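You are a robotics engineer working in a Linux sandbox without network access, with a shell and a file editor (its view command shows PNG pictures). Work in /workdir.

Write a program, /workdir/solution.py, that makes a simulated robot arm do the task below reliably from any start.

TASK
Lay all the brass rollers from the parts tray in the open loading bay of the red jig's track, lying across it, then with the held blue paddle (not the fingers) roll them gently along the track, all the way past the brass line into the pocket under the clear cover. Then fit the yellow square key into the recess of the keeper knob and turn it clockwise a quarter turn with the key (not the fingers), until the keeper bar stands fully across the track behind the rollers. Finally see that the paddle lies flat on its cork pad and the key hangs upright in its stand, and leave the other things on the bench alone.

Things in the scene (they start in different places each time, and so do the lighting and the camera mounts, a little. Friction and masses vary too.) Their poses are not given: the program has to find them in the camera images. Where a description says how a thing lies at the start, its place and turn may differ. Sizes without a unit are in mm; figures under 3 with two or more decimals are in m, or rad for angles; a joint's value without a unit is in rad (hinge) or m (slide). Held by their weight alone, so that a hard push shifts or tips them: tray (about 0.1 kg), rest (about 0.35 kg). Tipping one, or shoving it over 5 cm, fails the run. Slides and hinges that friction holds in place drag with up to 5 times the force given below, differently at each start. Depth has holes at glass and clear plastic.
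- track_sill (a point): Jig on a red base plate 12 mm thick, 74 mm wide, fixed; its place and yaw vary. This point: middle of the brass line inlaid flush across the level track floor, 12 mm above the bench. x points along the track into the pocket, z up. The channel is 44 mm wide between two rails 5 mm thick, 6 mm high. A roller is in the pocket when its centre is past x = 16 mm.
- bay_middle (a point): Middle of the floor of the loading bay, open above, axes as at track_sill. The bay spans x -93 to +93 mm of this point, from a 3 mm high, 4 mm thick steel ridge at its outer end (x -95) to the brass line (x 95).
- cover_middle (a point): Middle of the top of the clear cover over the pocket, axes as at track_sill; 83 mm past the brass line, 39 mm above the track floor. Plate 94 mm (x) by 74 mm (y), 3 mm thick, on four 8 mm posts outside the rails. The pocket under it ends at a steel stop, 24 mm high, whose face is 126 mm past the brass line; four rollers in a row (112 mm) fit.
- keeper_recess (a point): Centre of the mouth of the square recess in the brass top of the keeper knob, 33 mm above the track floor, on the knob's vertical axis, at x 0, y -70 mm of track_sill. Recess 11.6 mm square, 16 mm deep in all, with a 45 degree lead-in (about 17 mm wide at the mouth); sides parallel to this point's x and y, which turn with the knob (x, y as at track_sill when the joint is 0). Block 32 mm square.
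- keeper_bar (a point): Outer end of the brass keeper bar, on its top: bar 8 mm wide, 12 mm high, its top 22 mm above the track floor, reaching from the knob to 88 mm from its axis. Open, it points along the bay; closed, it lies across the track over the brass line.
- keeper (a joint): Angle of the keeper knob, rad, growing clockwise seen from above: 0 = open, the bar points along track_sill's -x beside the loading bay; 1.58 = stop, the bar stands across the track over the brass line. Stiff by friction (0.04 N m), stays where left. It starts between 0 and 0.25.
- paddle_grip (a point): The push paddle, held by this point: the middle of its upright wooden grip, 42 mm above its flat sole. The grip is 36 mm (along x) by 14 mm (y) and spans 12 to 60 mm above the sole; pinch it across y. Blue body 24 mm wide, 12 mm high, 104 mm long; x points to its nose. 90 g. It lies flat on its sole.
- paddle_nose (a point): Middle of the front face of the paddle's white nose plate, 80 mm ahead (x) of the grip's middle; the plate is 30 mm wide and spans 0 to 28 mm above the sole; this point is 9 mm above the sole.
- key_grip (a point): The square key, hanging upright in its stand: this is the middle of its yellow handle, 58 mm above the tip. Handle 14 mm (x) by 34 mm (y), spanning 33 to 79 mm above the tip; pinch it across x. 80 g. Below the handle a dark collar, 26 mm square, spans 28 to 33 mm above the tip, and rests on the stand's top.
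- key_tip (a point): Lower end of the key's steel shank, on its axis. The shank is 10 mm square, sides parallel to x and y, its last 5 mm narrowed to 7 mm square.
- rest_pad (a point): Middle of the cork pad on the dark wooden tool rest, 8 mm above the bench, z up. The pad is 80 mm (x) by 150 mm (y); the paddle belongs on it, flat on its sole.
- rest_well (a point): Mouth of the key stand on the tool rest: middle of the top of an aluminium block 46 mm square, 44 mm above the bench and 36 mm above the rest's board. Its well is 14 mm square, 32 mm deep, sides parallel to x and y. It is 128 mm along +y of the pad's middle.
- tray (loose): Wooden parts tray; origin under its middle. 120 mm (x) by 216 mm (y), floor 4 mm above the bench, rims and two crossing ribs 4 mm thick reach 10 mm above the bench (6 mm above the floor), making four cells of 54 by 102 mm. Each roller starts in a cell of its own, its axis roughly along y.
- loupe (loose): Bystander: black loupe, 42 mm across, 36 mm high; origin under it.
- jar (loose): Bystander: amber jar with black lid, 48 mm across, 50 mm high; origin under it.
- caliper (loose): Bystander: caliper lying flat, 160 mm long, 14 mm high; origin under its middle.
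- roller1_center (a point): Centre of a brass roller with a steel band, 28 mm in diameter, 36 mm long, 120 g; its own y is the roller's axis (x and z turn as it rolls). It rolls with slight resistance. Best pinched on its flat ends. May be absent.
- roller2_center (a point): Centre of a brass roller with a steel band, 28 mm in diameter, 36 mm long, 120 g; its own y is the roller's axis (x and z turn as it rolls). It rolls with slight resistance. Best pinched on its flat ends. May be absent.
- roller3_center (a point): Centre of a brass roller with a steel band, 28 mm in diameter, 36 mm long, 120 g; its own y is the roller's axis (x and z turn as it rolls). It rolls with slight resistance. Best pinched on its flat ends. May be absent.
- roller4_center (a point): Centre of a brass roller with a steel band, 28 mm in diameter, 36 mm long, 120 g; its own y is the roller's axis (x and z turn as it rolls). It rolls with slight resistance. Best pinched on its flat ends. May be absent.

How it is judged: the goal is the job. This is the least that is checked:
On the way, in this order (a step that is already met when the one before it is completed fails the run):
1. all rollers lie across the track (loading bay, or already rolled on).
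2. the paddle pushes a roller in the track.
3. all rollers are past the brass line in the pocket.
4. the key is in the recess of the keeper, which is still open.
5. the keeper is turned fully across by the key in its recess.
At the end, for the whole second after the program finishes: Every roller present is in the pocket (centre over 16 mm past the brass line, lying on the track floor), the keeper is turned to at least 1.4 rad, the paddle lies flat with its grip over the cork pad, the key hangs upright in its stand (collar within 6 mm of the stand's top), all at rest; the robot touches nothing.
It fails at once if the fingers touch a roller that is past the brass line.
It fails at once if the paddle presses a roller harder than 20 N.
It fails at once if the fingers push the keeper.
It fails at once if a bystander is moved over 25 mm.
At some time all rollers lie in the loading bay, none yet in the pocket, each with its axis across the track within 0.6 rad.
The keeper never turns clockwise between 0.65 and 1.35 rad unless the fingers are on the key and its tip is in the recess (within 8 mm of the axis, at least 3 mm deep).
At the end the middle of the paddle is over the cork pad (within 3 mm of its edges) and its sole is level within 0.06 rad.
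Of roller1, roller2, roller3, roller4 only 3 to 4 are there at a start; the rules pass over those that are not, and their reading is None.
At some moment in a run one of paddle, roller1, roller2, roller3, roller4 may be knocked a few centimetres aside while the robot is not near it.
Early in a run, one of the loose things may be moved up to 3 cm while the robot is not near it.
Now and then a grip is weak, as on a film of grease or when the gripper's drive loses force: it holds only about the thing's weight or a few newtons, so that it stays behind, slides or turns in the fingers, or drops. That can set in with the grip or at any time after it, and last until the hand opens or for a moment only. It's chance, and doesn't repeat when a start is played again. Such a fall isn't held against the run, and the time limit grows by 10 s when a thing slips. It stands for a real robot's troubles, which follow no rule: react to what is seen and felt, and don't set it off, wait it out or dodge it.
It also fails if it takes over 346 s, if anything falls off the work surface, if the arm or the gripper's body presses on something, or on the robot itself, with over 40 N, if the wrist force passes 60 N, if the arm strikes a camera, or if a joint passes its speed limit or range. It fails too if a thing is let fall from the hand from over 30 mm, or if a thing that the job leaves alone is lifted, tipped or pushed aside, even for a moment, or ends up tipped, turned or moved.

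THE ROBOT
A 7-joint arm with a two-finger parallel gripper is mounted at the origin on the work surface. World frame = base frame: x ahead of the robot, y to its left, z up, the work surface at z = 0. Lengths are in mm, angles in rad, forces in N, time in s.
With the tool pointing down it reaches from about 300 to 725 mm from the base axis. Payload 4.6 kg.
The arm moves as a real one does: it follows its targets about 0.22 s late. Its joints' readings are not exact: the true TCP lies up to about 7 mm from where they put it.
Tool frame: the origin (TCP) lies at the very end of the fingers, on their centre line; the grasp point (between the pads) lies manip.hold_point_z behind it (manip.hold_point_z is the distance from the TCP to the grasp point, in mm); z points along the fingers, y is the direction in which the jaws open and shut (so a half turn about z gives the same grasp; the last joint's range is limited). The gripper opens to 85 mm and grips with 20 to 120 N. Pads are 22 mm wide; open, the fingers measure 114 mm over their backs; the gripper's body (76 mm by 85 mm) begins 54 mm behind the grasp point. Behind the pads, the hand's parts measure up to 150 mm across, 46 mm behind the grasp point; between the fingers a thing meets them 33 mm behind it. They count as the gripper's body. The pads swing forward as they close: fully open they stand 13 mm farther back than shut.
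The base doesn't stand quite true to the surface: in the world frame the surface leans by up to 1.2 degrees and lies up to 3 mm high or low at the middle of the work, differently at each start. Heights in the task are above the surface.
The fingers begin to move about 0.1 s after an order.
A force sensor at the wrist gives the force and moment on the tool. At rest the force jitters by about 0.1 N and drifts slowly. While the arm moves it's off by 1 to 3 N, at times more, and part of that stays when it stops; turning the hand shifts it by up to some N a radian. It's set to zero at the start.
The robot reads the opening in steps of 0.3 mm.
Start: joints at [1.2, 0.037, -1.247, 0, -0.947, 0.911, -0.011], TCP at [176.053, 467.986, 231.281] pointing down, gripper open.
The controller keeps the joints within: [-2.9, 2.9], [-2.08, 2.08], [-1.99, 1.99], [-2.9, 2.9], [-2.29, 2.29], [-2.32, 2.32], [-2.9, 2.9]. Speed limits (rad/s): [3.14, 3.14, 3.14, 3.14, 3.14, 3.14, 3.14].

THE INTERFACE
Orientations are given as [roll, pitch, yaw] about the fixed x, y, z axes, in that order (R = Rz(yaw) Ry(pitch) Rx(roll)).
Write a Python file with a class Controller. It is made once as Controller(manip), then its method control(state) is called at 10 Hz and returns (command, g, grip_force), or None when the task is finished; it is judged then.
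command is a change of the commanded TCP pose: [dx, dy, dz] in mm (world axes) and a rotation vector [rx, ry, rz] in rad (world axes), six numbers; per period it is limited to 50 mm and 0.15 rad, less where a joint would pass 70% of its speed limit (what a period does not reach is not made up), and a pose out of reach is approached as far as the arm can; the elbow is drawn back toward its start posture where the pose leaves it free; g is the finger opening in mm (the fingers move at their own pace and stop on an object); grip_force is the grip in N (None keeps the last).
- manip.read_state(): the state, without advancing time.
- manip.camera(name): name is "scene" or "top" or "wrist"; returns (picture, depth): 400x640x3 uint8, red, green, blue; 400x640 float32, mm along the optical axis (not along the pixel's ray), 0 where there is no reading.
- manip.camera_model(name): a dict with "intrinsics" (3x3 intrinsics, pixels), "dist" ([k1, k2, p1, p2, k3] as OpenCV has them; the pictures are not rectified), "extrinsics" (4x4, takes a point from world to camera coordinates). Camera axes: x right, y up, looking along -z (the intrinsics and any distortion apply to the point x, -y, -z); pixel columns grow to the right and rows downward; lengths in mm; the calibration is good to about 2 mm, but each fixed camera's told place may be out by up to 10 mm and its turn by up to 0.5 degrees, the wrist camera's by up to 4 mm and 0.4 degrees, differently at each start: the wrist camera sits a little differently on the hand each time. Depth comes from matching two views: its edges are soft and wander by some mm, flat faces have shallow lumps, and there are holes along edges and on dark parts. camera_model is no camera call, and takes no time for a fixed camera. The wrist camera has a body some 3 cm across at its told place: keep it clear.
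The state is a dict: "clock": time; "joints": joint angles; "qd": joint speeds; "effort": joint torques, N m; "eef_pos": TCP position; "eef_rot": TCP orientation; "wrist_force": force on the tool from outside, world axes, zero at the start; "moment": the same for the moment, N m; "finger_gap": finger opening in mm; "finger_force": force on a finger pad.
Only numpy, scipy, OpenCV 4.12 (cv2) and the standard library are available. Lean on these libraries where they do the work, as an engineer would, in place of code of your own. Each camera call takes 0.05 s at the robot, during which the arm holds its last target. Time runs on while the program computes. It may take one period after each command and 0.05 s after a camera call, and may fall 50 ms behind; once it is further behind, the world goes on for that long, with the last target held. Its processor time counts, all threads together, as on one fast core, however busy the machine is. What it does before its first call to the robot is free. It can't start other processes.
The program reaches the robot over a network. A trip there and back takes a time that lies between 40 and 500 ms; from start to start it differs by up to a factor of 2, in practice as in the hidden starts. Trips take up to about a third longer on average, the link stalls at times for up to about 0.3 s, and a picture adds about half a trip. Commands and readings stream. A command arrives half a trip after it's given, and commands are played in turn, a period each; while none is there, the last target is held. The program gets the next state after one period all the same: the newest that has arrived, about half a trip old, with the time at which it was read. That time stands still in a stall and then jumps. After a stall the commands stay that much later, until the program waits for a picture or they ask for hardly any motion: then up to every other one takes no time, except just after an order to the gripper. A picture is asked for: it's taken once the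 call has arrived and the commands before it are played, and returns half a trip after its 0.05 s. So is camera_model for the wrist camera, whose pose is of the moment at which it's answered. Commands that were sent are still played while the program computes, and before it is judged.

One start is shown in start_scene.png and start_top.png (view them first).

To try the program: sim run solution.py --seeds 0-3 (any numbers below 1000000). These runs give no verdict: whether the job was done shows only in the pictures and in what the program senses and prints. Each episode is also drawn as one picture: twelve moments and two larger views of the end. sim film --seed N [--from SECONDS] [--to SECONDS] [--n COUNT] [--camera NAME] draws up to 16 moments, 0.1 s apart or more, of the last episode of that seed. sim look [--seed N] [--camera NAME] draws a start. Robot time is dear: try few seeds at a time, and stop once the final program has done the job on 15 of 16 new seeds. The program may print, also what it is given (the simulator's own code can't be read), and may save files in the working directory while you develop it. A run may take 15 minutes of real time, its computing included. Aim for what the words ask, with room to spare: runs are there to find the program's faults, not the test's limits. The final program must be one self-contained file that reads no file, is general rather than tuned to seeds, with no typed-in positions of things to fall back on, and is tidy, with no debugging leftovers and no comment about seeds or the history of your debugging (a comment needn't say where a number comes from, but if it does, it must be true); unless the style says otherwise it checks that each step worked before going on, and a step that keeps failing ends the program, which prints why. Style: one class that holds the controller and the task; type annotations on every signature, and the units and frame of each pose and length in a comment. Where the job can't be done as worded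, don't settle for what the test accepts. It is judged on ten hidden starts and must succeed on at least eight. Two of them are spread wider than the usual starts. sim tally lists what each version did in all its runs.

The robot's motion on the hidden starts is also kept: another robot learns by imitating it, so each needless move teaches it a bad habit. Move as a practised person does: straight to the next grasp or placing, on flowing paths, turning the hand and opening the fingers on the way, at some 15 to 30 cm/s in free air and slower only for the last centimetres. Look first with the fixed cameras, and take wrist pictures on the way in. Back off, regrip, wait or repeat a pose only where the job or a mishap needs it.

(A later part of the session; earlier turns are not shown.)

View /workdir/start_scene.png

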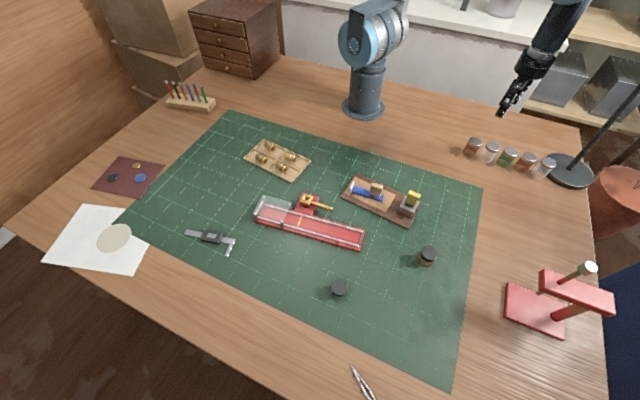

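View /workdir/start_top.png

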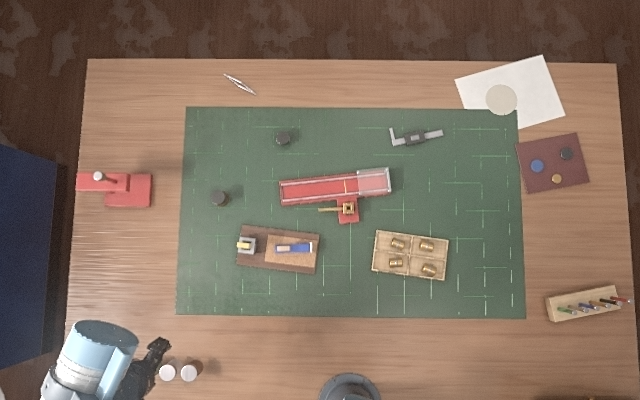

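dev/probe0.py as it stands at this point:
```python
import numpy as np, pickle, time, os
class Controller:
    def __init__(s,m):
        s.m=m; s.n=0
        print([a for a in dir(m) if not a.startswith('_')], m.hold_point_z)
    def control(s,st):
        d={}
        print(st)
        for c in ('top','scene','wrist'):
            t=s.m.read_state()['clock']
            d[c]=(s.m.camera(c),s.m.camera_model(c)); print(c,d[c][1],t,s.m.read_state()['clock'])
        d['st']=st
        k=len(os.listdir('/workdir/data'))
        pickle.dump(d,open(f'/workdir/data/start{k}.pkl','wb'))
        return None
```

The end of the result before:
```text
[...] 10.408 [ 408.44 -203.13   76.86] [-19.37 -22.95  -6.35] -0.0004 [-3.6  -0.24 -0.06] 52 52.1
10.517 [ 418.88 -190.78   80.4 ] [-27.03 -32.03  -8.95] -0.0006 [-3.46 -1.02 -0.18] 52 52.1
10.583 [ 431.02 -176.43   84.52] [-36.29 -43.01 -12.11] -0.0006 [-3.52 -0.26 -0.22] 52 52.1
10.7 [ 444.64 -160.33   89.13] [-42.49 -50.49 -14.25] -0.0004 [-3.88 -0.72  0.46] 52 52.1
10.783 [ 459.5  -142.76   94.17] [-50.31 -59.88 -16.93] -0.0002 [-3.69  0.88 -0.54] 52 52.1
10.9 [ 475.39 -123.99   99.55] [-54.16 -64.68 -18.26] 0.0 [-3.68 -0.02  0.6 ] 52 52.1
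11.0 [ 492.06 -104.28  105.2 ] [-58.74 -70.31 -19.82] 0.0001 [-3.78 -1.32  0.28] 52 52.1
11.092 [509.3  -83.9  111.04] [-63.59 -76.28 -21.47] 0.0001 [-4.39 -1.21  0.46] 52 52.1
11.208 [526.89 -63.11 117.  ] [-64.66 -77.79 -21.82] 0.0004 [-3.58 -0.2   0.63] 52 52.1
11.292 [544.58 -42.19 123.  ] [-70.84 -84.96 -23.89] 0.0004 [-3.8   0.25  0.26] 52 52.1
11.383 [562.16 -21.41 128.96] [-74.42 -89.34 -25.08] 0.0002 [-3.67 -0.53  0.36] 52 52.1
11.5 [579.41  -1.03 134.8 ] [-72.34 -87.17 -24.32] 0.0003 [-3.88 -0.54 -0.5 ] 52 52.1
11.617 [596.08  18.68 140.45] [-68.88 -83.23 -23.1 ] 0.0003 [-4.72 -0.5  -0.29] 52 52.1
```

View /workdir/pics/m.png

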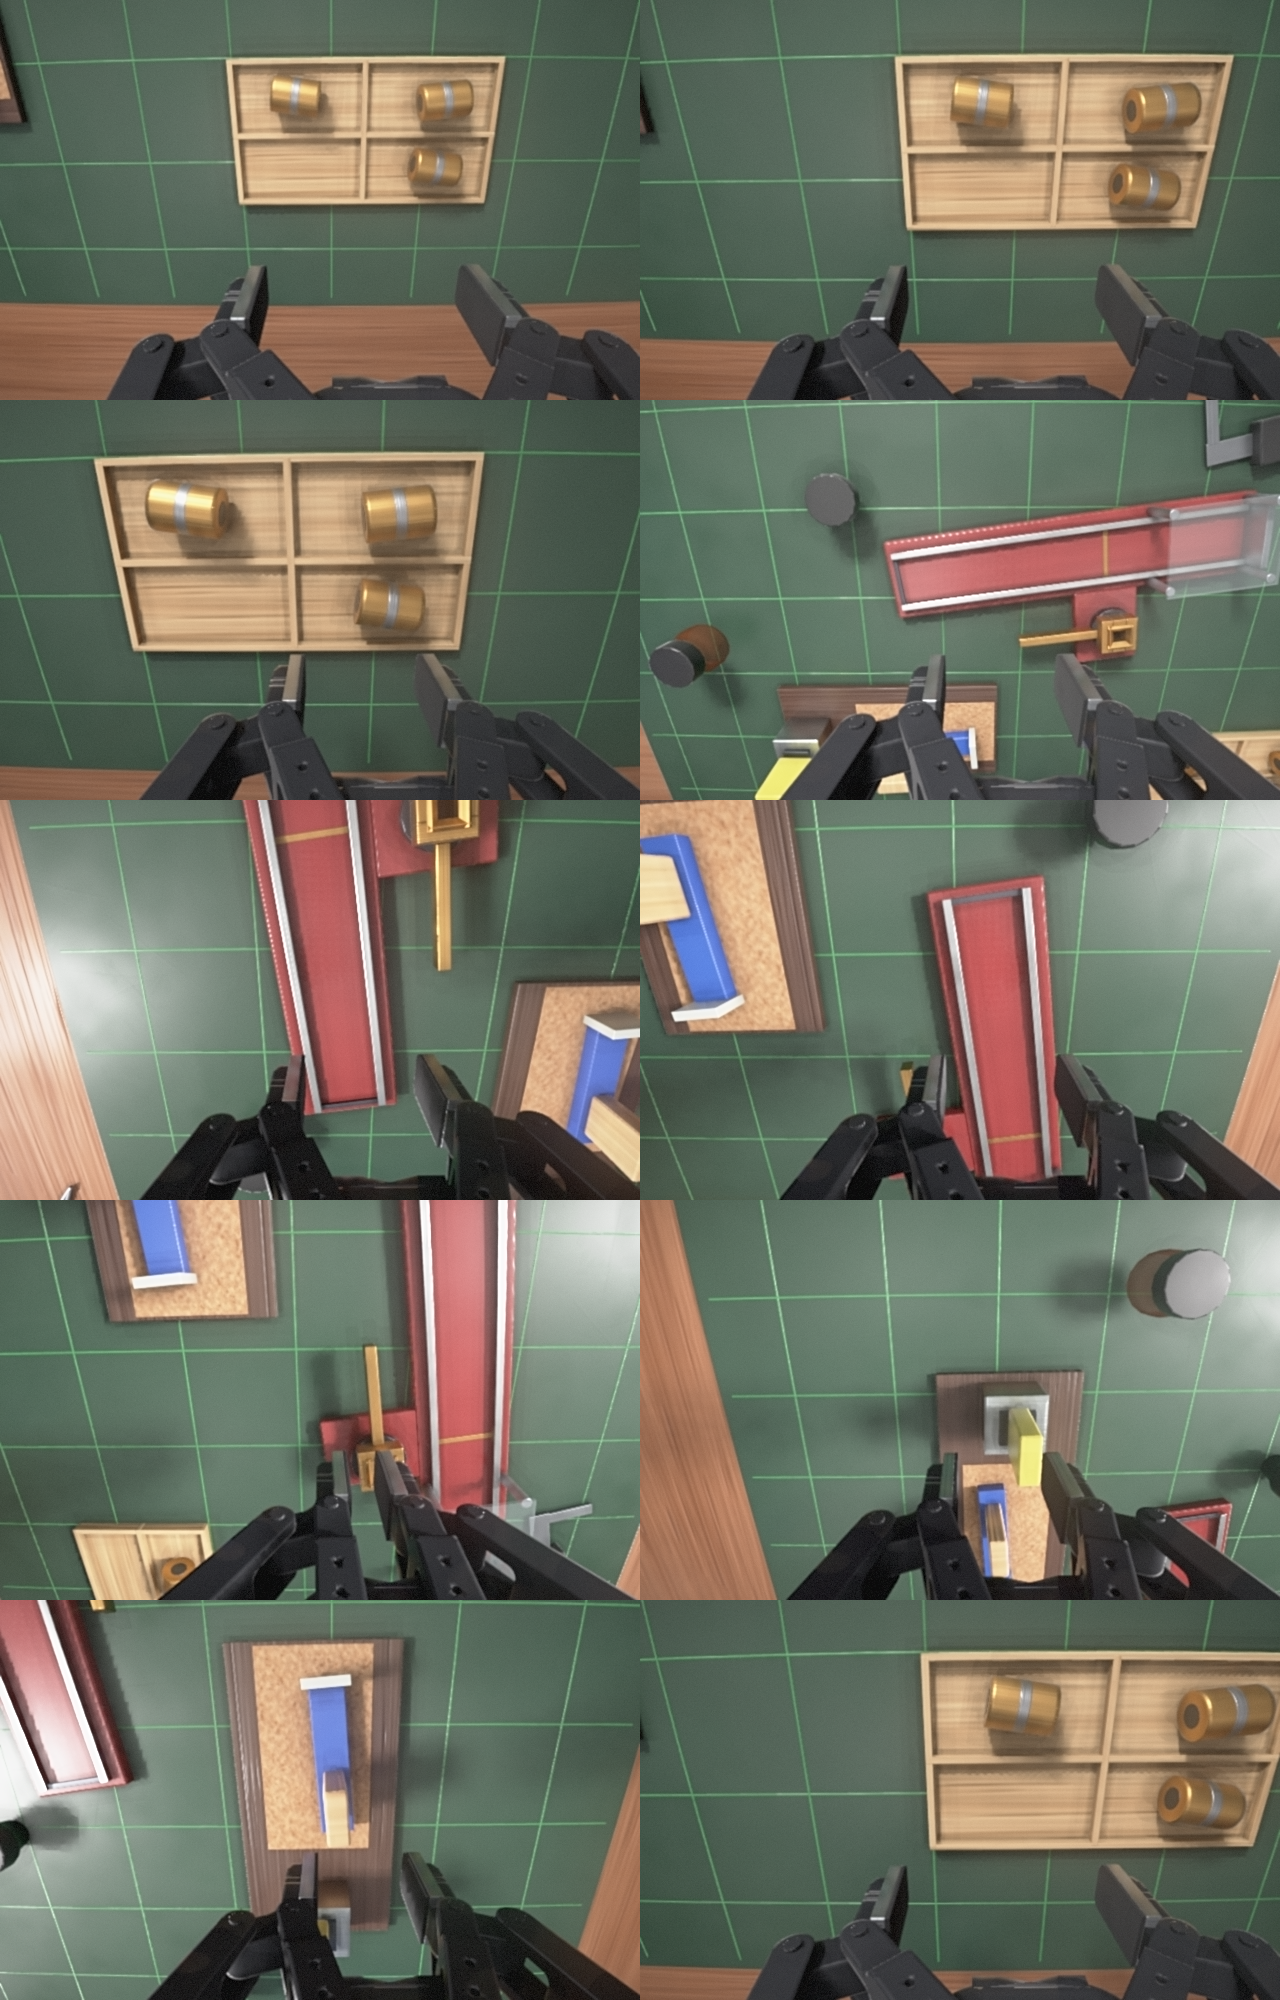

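```bash
cd /workdir; cat > dev/util.py <<'E'
import pickle,numpy as np,cv2,sys
from scipy.spatial.transform import Rotation as R
np.set_printoptions(precision=2,suppress=True,linewidth=200)
def cloud(dep,m):
    v,u=np.mgrid[:400,:640]
    n=cv2.undistortPoints(np.stack([u,v],-1).reshape(-1,1,2).astype(float),m['intrinsics'],m['dist']).reshape(400,640,2)
    C=np.linalg.inv(m['extrinsics']);return np.stack([n[...,0]*dep,-n[...,1]*dep,-dep],-1)@C[:3,:3].T+C[:3,3]
def plane(W,ok):
    P=W[ok][::7]; c=np.array([0,0,np.median(P[:,2])])
    for t in (12,6,3,2,2):
        A=np.c_[P[:,:2],np.ones(len(P))]; k=abs(A@c-P[:,2])<t; c=np.linalg.lstsq(A[k],P[k,2],rcond=None)[0]
    return c,np.std((A@c-P[:,2])[k])
def tile(ims,n):
    ims=list(ims)
    while len(ims)%n: ims.append(np.zeros_like(ims[0]))
    return np.vstack([np.hstack(ims[i:i+n]) for i in range(0,len(ims),n)])
def pose(st):
    T=np.eye(4);T[:3,:3]=R.from_euler('xyz',st['eef_rot']).as_matrix();T[:3,3]=st['eef_pos'];return T
E
cat > dev/c.py <<'E'
from util import *
log,pics=pickle.load(open(sys.argv[1],'rb'))
out=[]
for i,p in enumerate(pics):
    im,dep=p['im'];W=cloud(dep,p['model']);ok=(dep>0)&(abs(W[...,2])<60)&(W[...,0]>250)&(W[...,0]<800)&(abs(W[...,1])<500)
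    c,s=plane(W,ok); print(i,p['cam'],np.degrees(c[:2]),c@[520,0,1],s, (np.linalg.inv(pose(p['b']))@np.linalg.inv(p['model']['extrinsics']))[:3,3])
    h=W[...,2]-W[...,0]*c[0]-W[...,1]*c[1]-c[2]
    z=cv2.applyColorMap(np.clip((h+5)/(45 if i<10 else 95)*255,0,255).astype(np.uint8),cv2.COLORMAP_TURBO);z[dep==0]=0
    if i in(7,8,9,12,13): out+= [im[...,::-1],z]
cv2.imwrite('pics/m.png',tile(out,2))
E
python3 dev/c.py data/p1.pkl
```

View /workdir/pics/m.png

```text
0 top [-0.97  0.42] -8.753419906954084 1.1246656662929124 [-276.22  396.02 -994.4 ]
1 scene [-0.92  0.18] -6.898867831937029 1.066482759554691 [  65.94  874.49 -477.2 ]
2 wrist [-0.74  0.49] 2.771766666692092 0.784559348754223 [  84.68  -20.75 -143.75]
3 wrist [-0.47 -0.36] 6.199589645880833 0.7438145465985894 [  84.68  -20.73 -143.75]
4 wrist [-0.43 -0.34] -20.950404063340073 0.7141504637136692 [  84.79  -27.48 -134.14]
5 wrist [-0.35 -0.45] 6.545101033693401 0.9095794633227071 [  84.65  -20.87 -143.57]
6 wrist [-0.35 -0.45] 7.072411088428287 0.9130295154361562 [  84.67  -20.75 -143.74]
7 wrist [-0.52 -0.43] 5.936180092876711 0.7188970862983128 [  84.67  -20.69 -143.75]
8 wrist [-0.34  0.08] 5.481059828401741 0.7375833503085757 [  84.71  -20.78 -143.78]
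9 wrist [0.02 0.07] 5.012863643767058 0.6834248735825471 [  84.65  -20.87 -144.02]
10 wrist [-0.37 -0.24] 6.335988903282447 0.6707684683999533 [  84.68  -20.74 -143.75]
11 wrist [-0.36 -0.35] 6.41574910701142 0.6996553853876412 [  84.65  -20.75 -143.75]
12 wrist [-0.42  0.07] 6.498466589227114 0.7018675657139605 [  84.69  -20.76 -143.74]
13 wrist [-0.04  0.25] 6.104436956495116 0.6913963069522521 [  84.68  -20.74 -143.74]
14 top [-1.15  0.45] -9.033866956017562 1.119770136974642 [  146.29    30.87 -1115.48]
15 scene [-0.93  0.19] -6.928814629982834 1.0800026313999647 [  -4.93 -537.55 -598.04]
```

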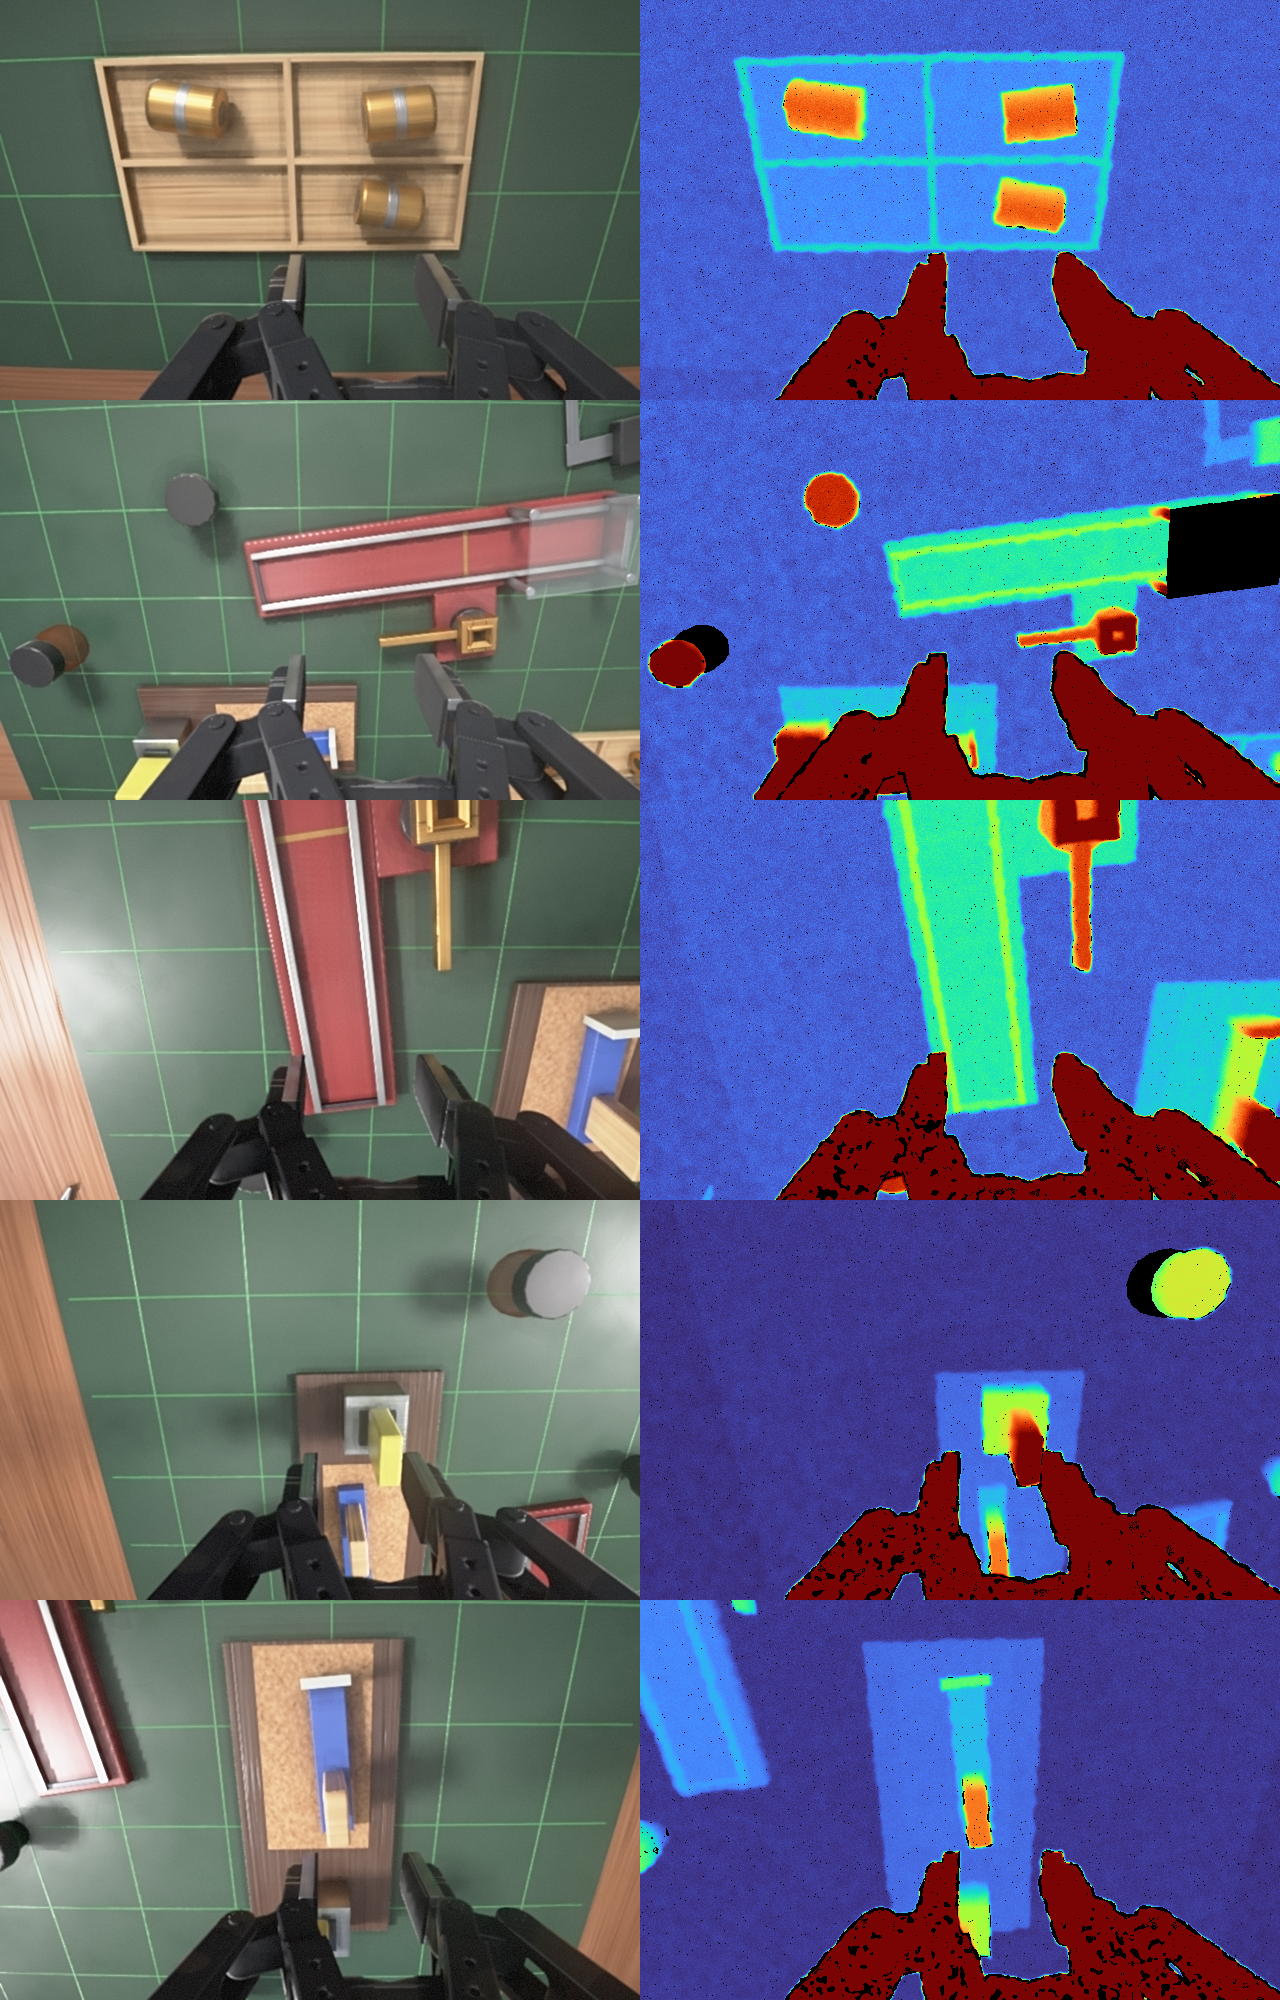

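```bash
cd /workdir; cat > dev/probe0.py <<'E'
import numpy as np, pickle, time, os
class Controller:
    def __init__(s,m): s.m=m
    def control(s,st):
        d={}
        for c in ('top','scene','wrist'):
            d[c]=(s.m.camera(c),s.m.camera_model(c))
        d['st']=s.m.read_state()
        k='%.1f'%abs(d['top'][1]['extrinsics'][0,3]*100)
        print(k,d['st']['clock'])
        pickle.dump(d,open(f'/workdir/data/s_{k}.pkl','wb'))
        return None
E
sim run dev/probe0.py --seeds 10-25 | grep -A1 printed | grep -v -e printed -e '^--' | tr '\n' ' '
cat > dev/d.py <<'E'
from util import *
import glob
fs=sorted(glob.glob('data/s_*.pkl'));A=[];B=[]
for f in fs:
    d=pickle.load(open(f,'rb'))
    M=np.linalg.inv(pose(d['st']))@np.linalg.inv(d['wrist'][1]['extrinsics'])
    print(f,M[:3,3],R.from_matrix(M[:3,:3]).as_euler('xyz',degrees=True),d['wrist'][1]['intrinsics'][[0,0,1],[0,2,2]],d['wrist'][1]['dist'][0],d['st']['finger_gap'])
    A.append(d['top'][0][0][70:350,140:540,::-1]);B.append(d['wrist'][0][0][240:400,180:580,::-1])
cv2.imwrite('pics/m.png',tile(A,4));cv2.imwrite('pics/m2.png',tile(B,4))
cv2.imwrite('pics/m3.png',cv2.resize(np.vstack([B[0],B[3]]),None,fx=4,fy=4,interpolation=cv2.INTER_CUBIC))
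E
python3 dev/d.py
```

View /workdir/pics/m.png

View /workdir/pics/m2.png

View /workdir/pics/m3.png

```text
    3723.5 0.85     7906.3 0.9917     5787.8 1.2667     7668.5 1.3     4640.0 1.2167     7101.2 1.0     8228.9 1.2417     7688.1 1.2917     6566.0 0.8917     5615.0 1.3417     3861.1 0.9667     6420.0 0.8417     8014.2 1.35     4800.4 1.35     7641.9 0.9     7153.2 1.25 data/s_3723.5.pkl [  84.68  -20.75 -143.75] [160.81  -0.07  90.06] [334.44 322.66 194.88] -0.033908940784414324 85.43999999999998
data/s_3861.1.pkl [  84.68  -20.74 -143.75] [160.81  -0.07  90.06] [334.44 322.66 194.88] -0.033908940784414324 85.43999999999998
data/s_4640.0.pkl [  84.68  -20.74 -143.74] [160.81  -0.07  90.06] [334.44 322.66 194.88] -0.033908940784414324 85.43999999999998
data/s_4800.4.pkl [  84.67  -20.74 -143.74] [160.81  -0.07  90.06] [334.44 322.66 194.88] -0.033908940784414324 85.43999999999998
data/s_5615.0.pkl [  84.68  -20.75 -143.74] [160.81  -0.07  90.05] [334.44 322.66 194.88] -0.033908940784414324 85.43999999999998
data/s_5787.8.pkl [  84.68  -20.75 -143.75] [160.81  -0.07  90.06] [334.44 322.66 194.88] -0.033908940784414324 85.43999999999998
data/s_6420.0.pkl [  84.68  -20.74 -143.74] [160.81  -0.07  90.06] [334.44 322.66 194.88] -0.033908940784414324 85.43999999999998
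data/s_6566.0.pkl [  84.67  -20.74 -143.75] [160.81  -0.07  90.06] [334.44 322.66 194.88] -0.033908940784414324 85.43999999999998
data/s_7101.2.pkl [  84.67  -20.75 -143.74] [160.81  -0.07  90.06] [334.44 322.66 194.88] -0.033908940784414324 85.43999999999998
data/s_7153.2.pkl [  84.68  -20.74 -143.74] [160.81  -0.07  90.06] [334.44 322.66 194.88] -0.033908940784414324 85.43999999999998
data/s_7641.9.pkl [  84.68  -20.74 -143.75] [160.81  -0.07  90.06] [334.44 322.66 194.88] -0.033908940784414324 85.43999999999998
data/s_7668.5.pkl [  84.68  -20.74 -143.75] [160.81  -0.07  90.06] [334.44 322.66 194.88] -0.033908940784414324 85.43999999999998
data/s_7688.1.pkl [  84.67  -20.74 -143.74] [160.81  -0.07  90.05] [334.44 322.66 194.88] -0.033908940784414324 85.43999999999998
data/s_7906.3.pkl [  84.67  -20.73 -143.75] [160.81  -0.07  90.06] [334.44 322.66 194.88] -0.033908940784414324 85.43999999999998
data/s_8014.2.pkl [  84.68  -20.74 -143.75] [160.81  -0.07  90.05] [334.44 322.66 194.88] -0.033908940784414324 85.43999999999998
data/s_8228.9.pkl [  84.68  -20.74 -143.75] [160.81  -0.07  90.05] [334.44 322.66 194.88] -0.033908940784414324 85.43999999999998
```

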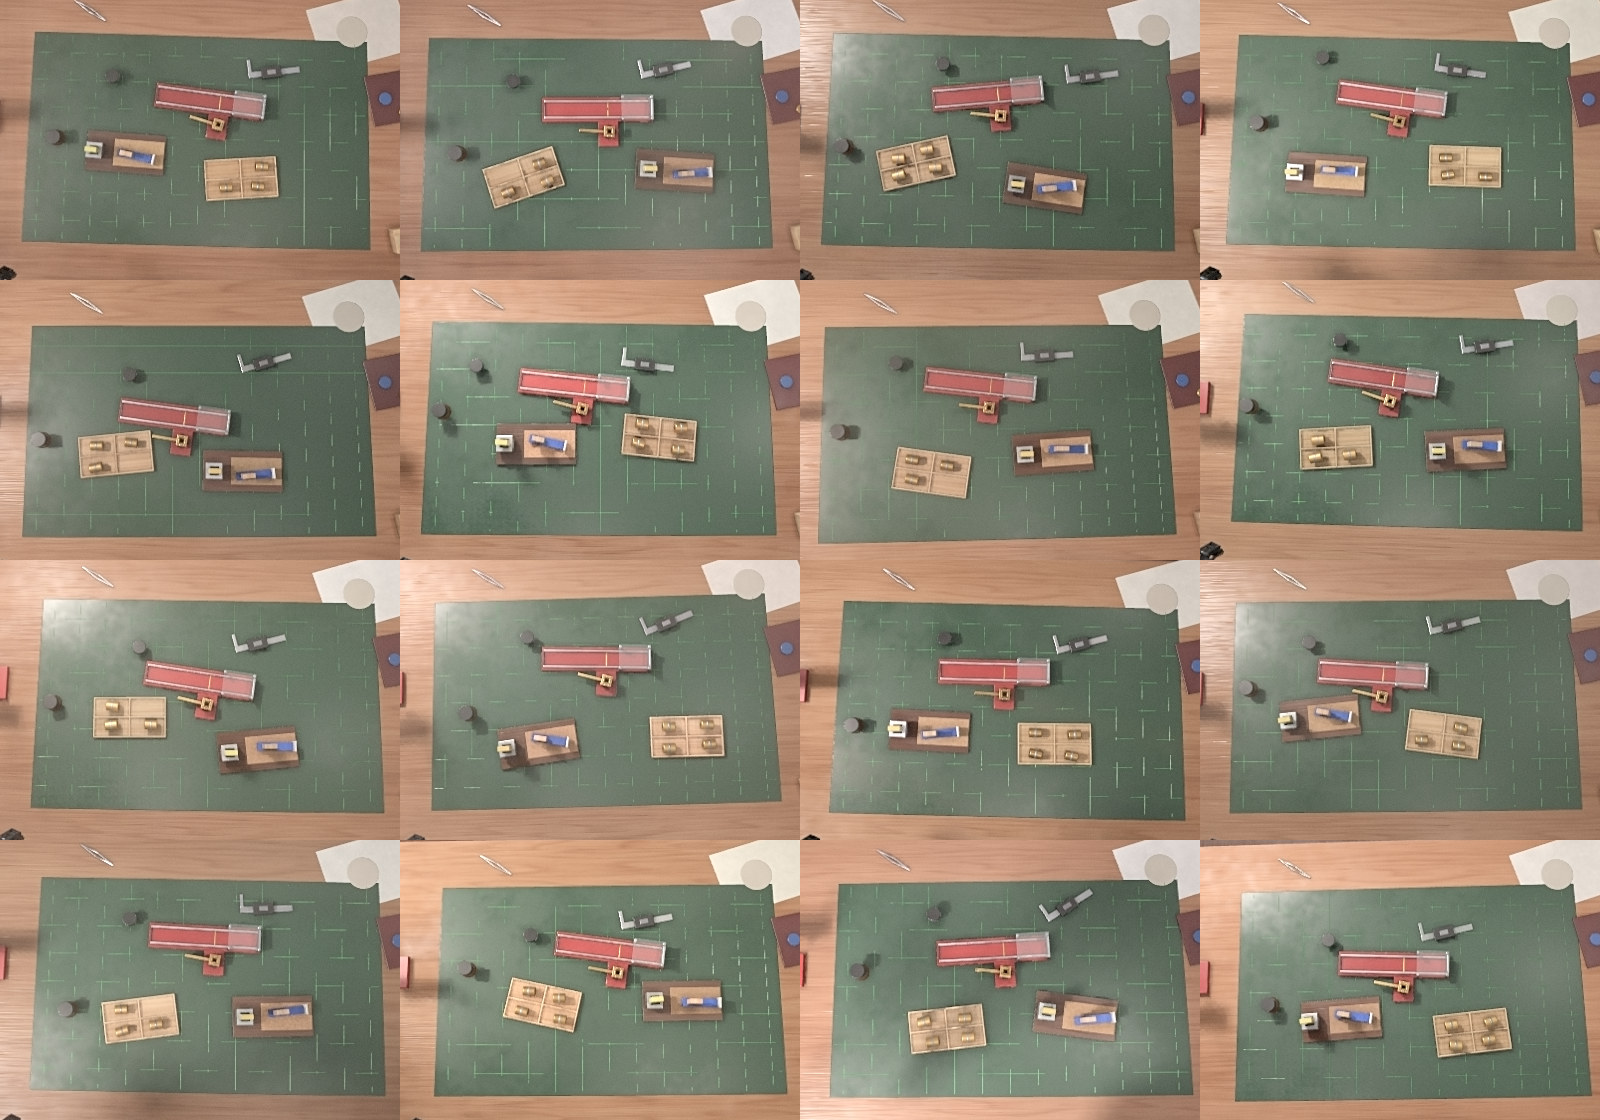

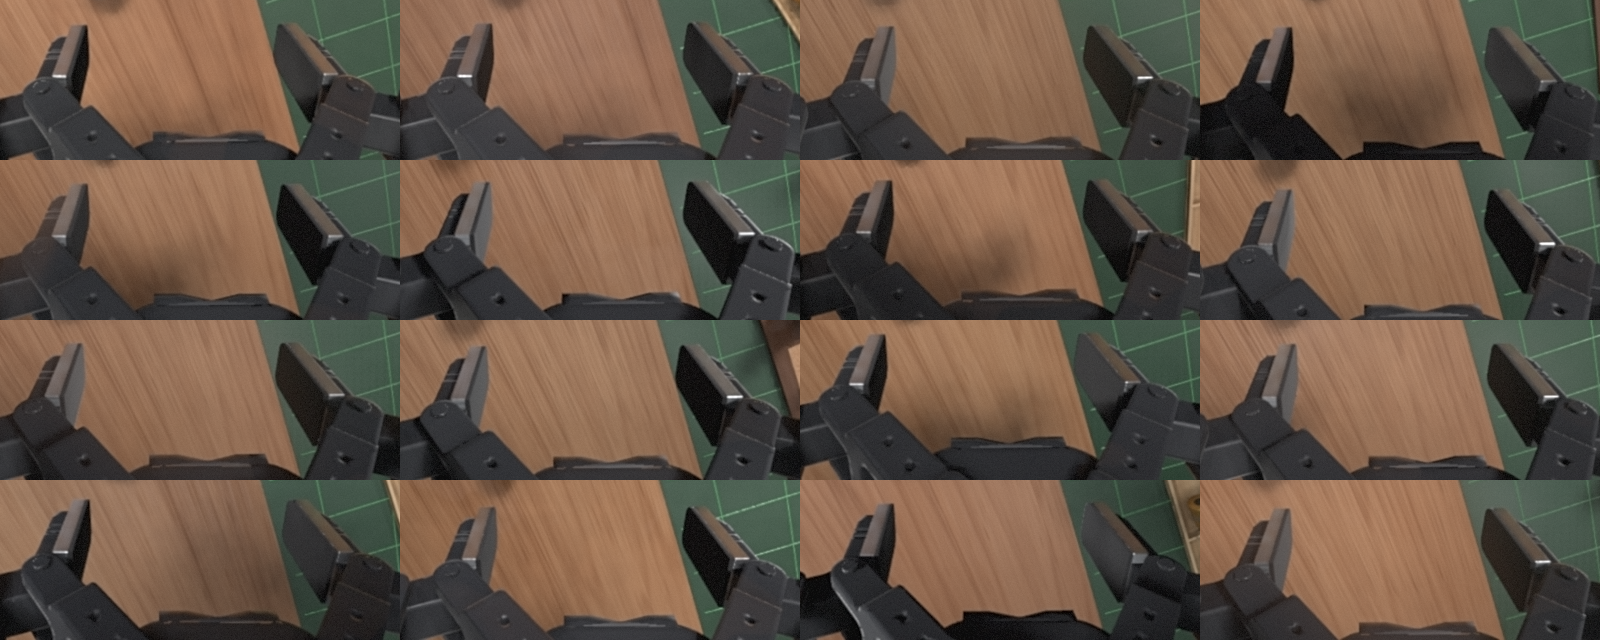

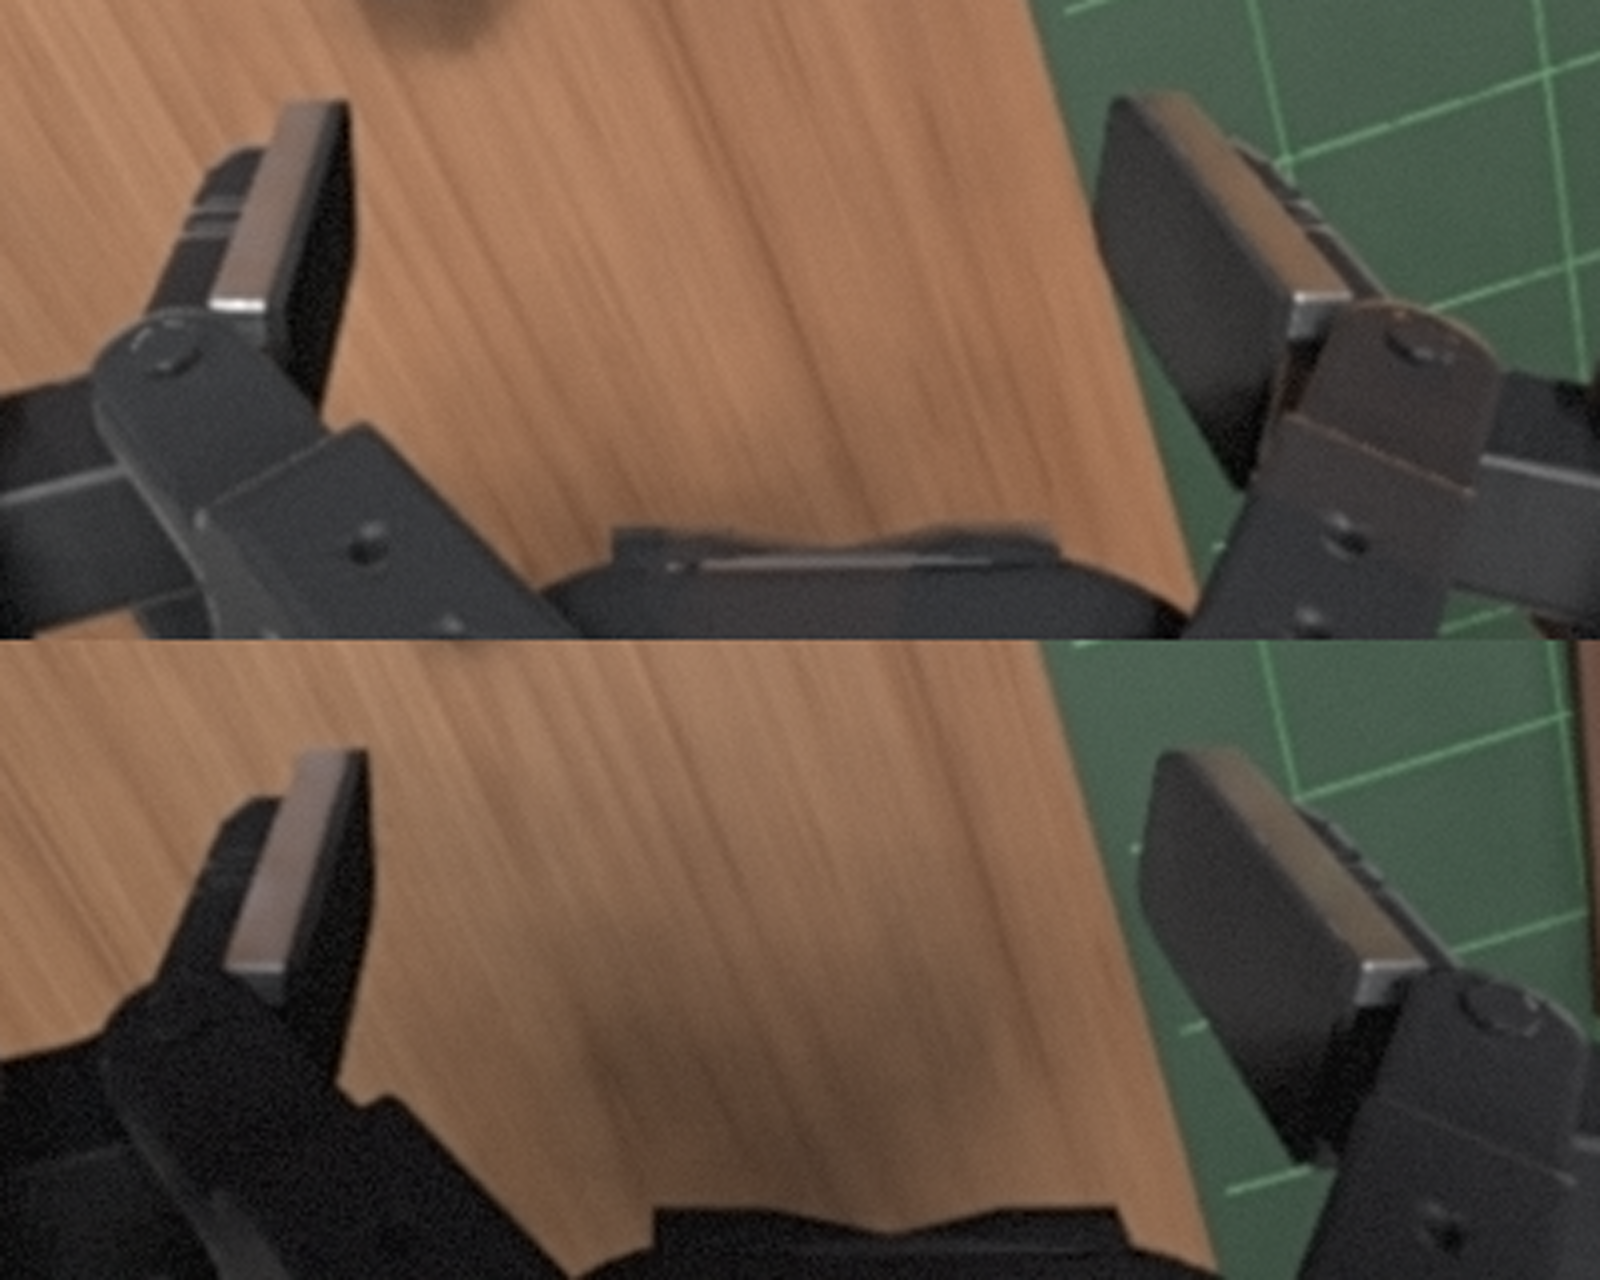

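```bash
cd /workdir; cat > dev/e.py <<'E'
from util import *
import glob
fs=sorted(glob.glob('data/s_*.pkl'));out=[]
for f in fs[:4]:
    d=pickle.load(open(f,'rb'))
    (im,dep),m=d['wrist'];W=cloud(dep,m);T=np.linalg.inv(pose(d['st']));P=W@T[:3,:3].T+T[:3,3]
    z=cv2.applyColorMap(np.clip((dep-100)/100*255,0,255).astype(np.uint8),cv2.COLORMAP_TURBO);z[dep==0]=0
    a=cv2.addWeighted(z,.5,im[...,::-1].copy(),.9,0)[250:400,200:560]
    ok=(dep>0)&(dep<260);Q=P[ok];c=np.zeros((300,900,3),np.uint8)
    for (i,j,ox,oy) in((1,2,220,220),(1,0,680,150)):
        u=(Q[:,i]*3+ox).astype(int);v=(Q[:,j]*3+oy).astype(int);k=(u>=0)&(u<900)&(v>=0)&(v<300)&(Q[:,2]>-60);c[v[k],u[k]]=255
        cv2.line(c,(ox,0),(ox,299),(0,0,255));cv2.line(c,(ox-200,oy),(ox+200,oy),(0,0,255))
    out.append(np.hstack([cv2.resize(a,None,fx=2,fy=2),c]))
cv2.imwrite('pics/m.png',np.vstack(out))
log,pics=pickle.load(open('data/p1.pkl','rb'));out=[]
for i,(u,v) in ((9,(420,60)),(8,(500,200)),(12,(380,220)),(13,(330,130)),(13,(330,230)),(6,(540,130)),(10,(350,110)),(10,(100,120))):
    im=pics[i]['im'][0];u=min(u,540);v=max(v,75);out.append(cv2.resize(im[v-75:v+75,u-100:u+100,::-1],None,fx=3,fy=3,interpolation=cv2.INTER_CUBIC))
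cv2.imwrite('pics/m2.png',tile(out,3))
E
python3 dev/e.py
```

View /workdir/pics/m.png

View /workdir/pics/m2.png

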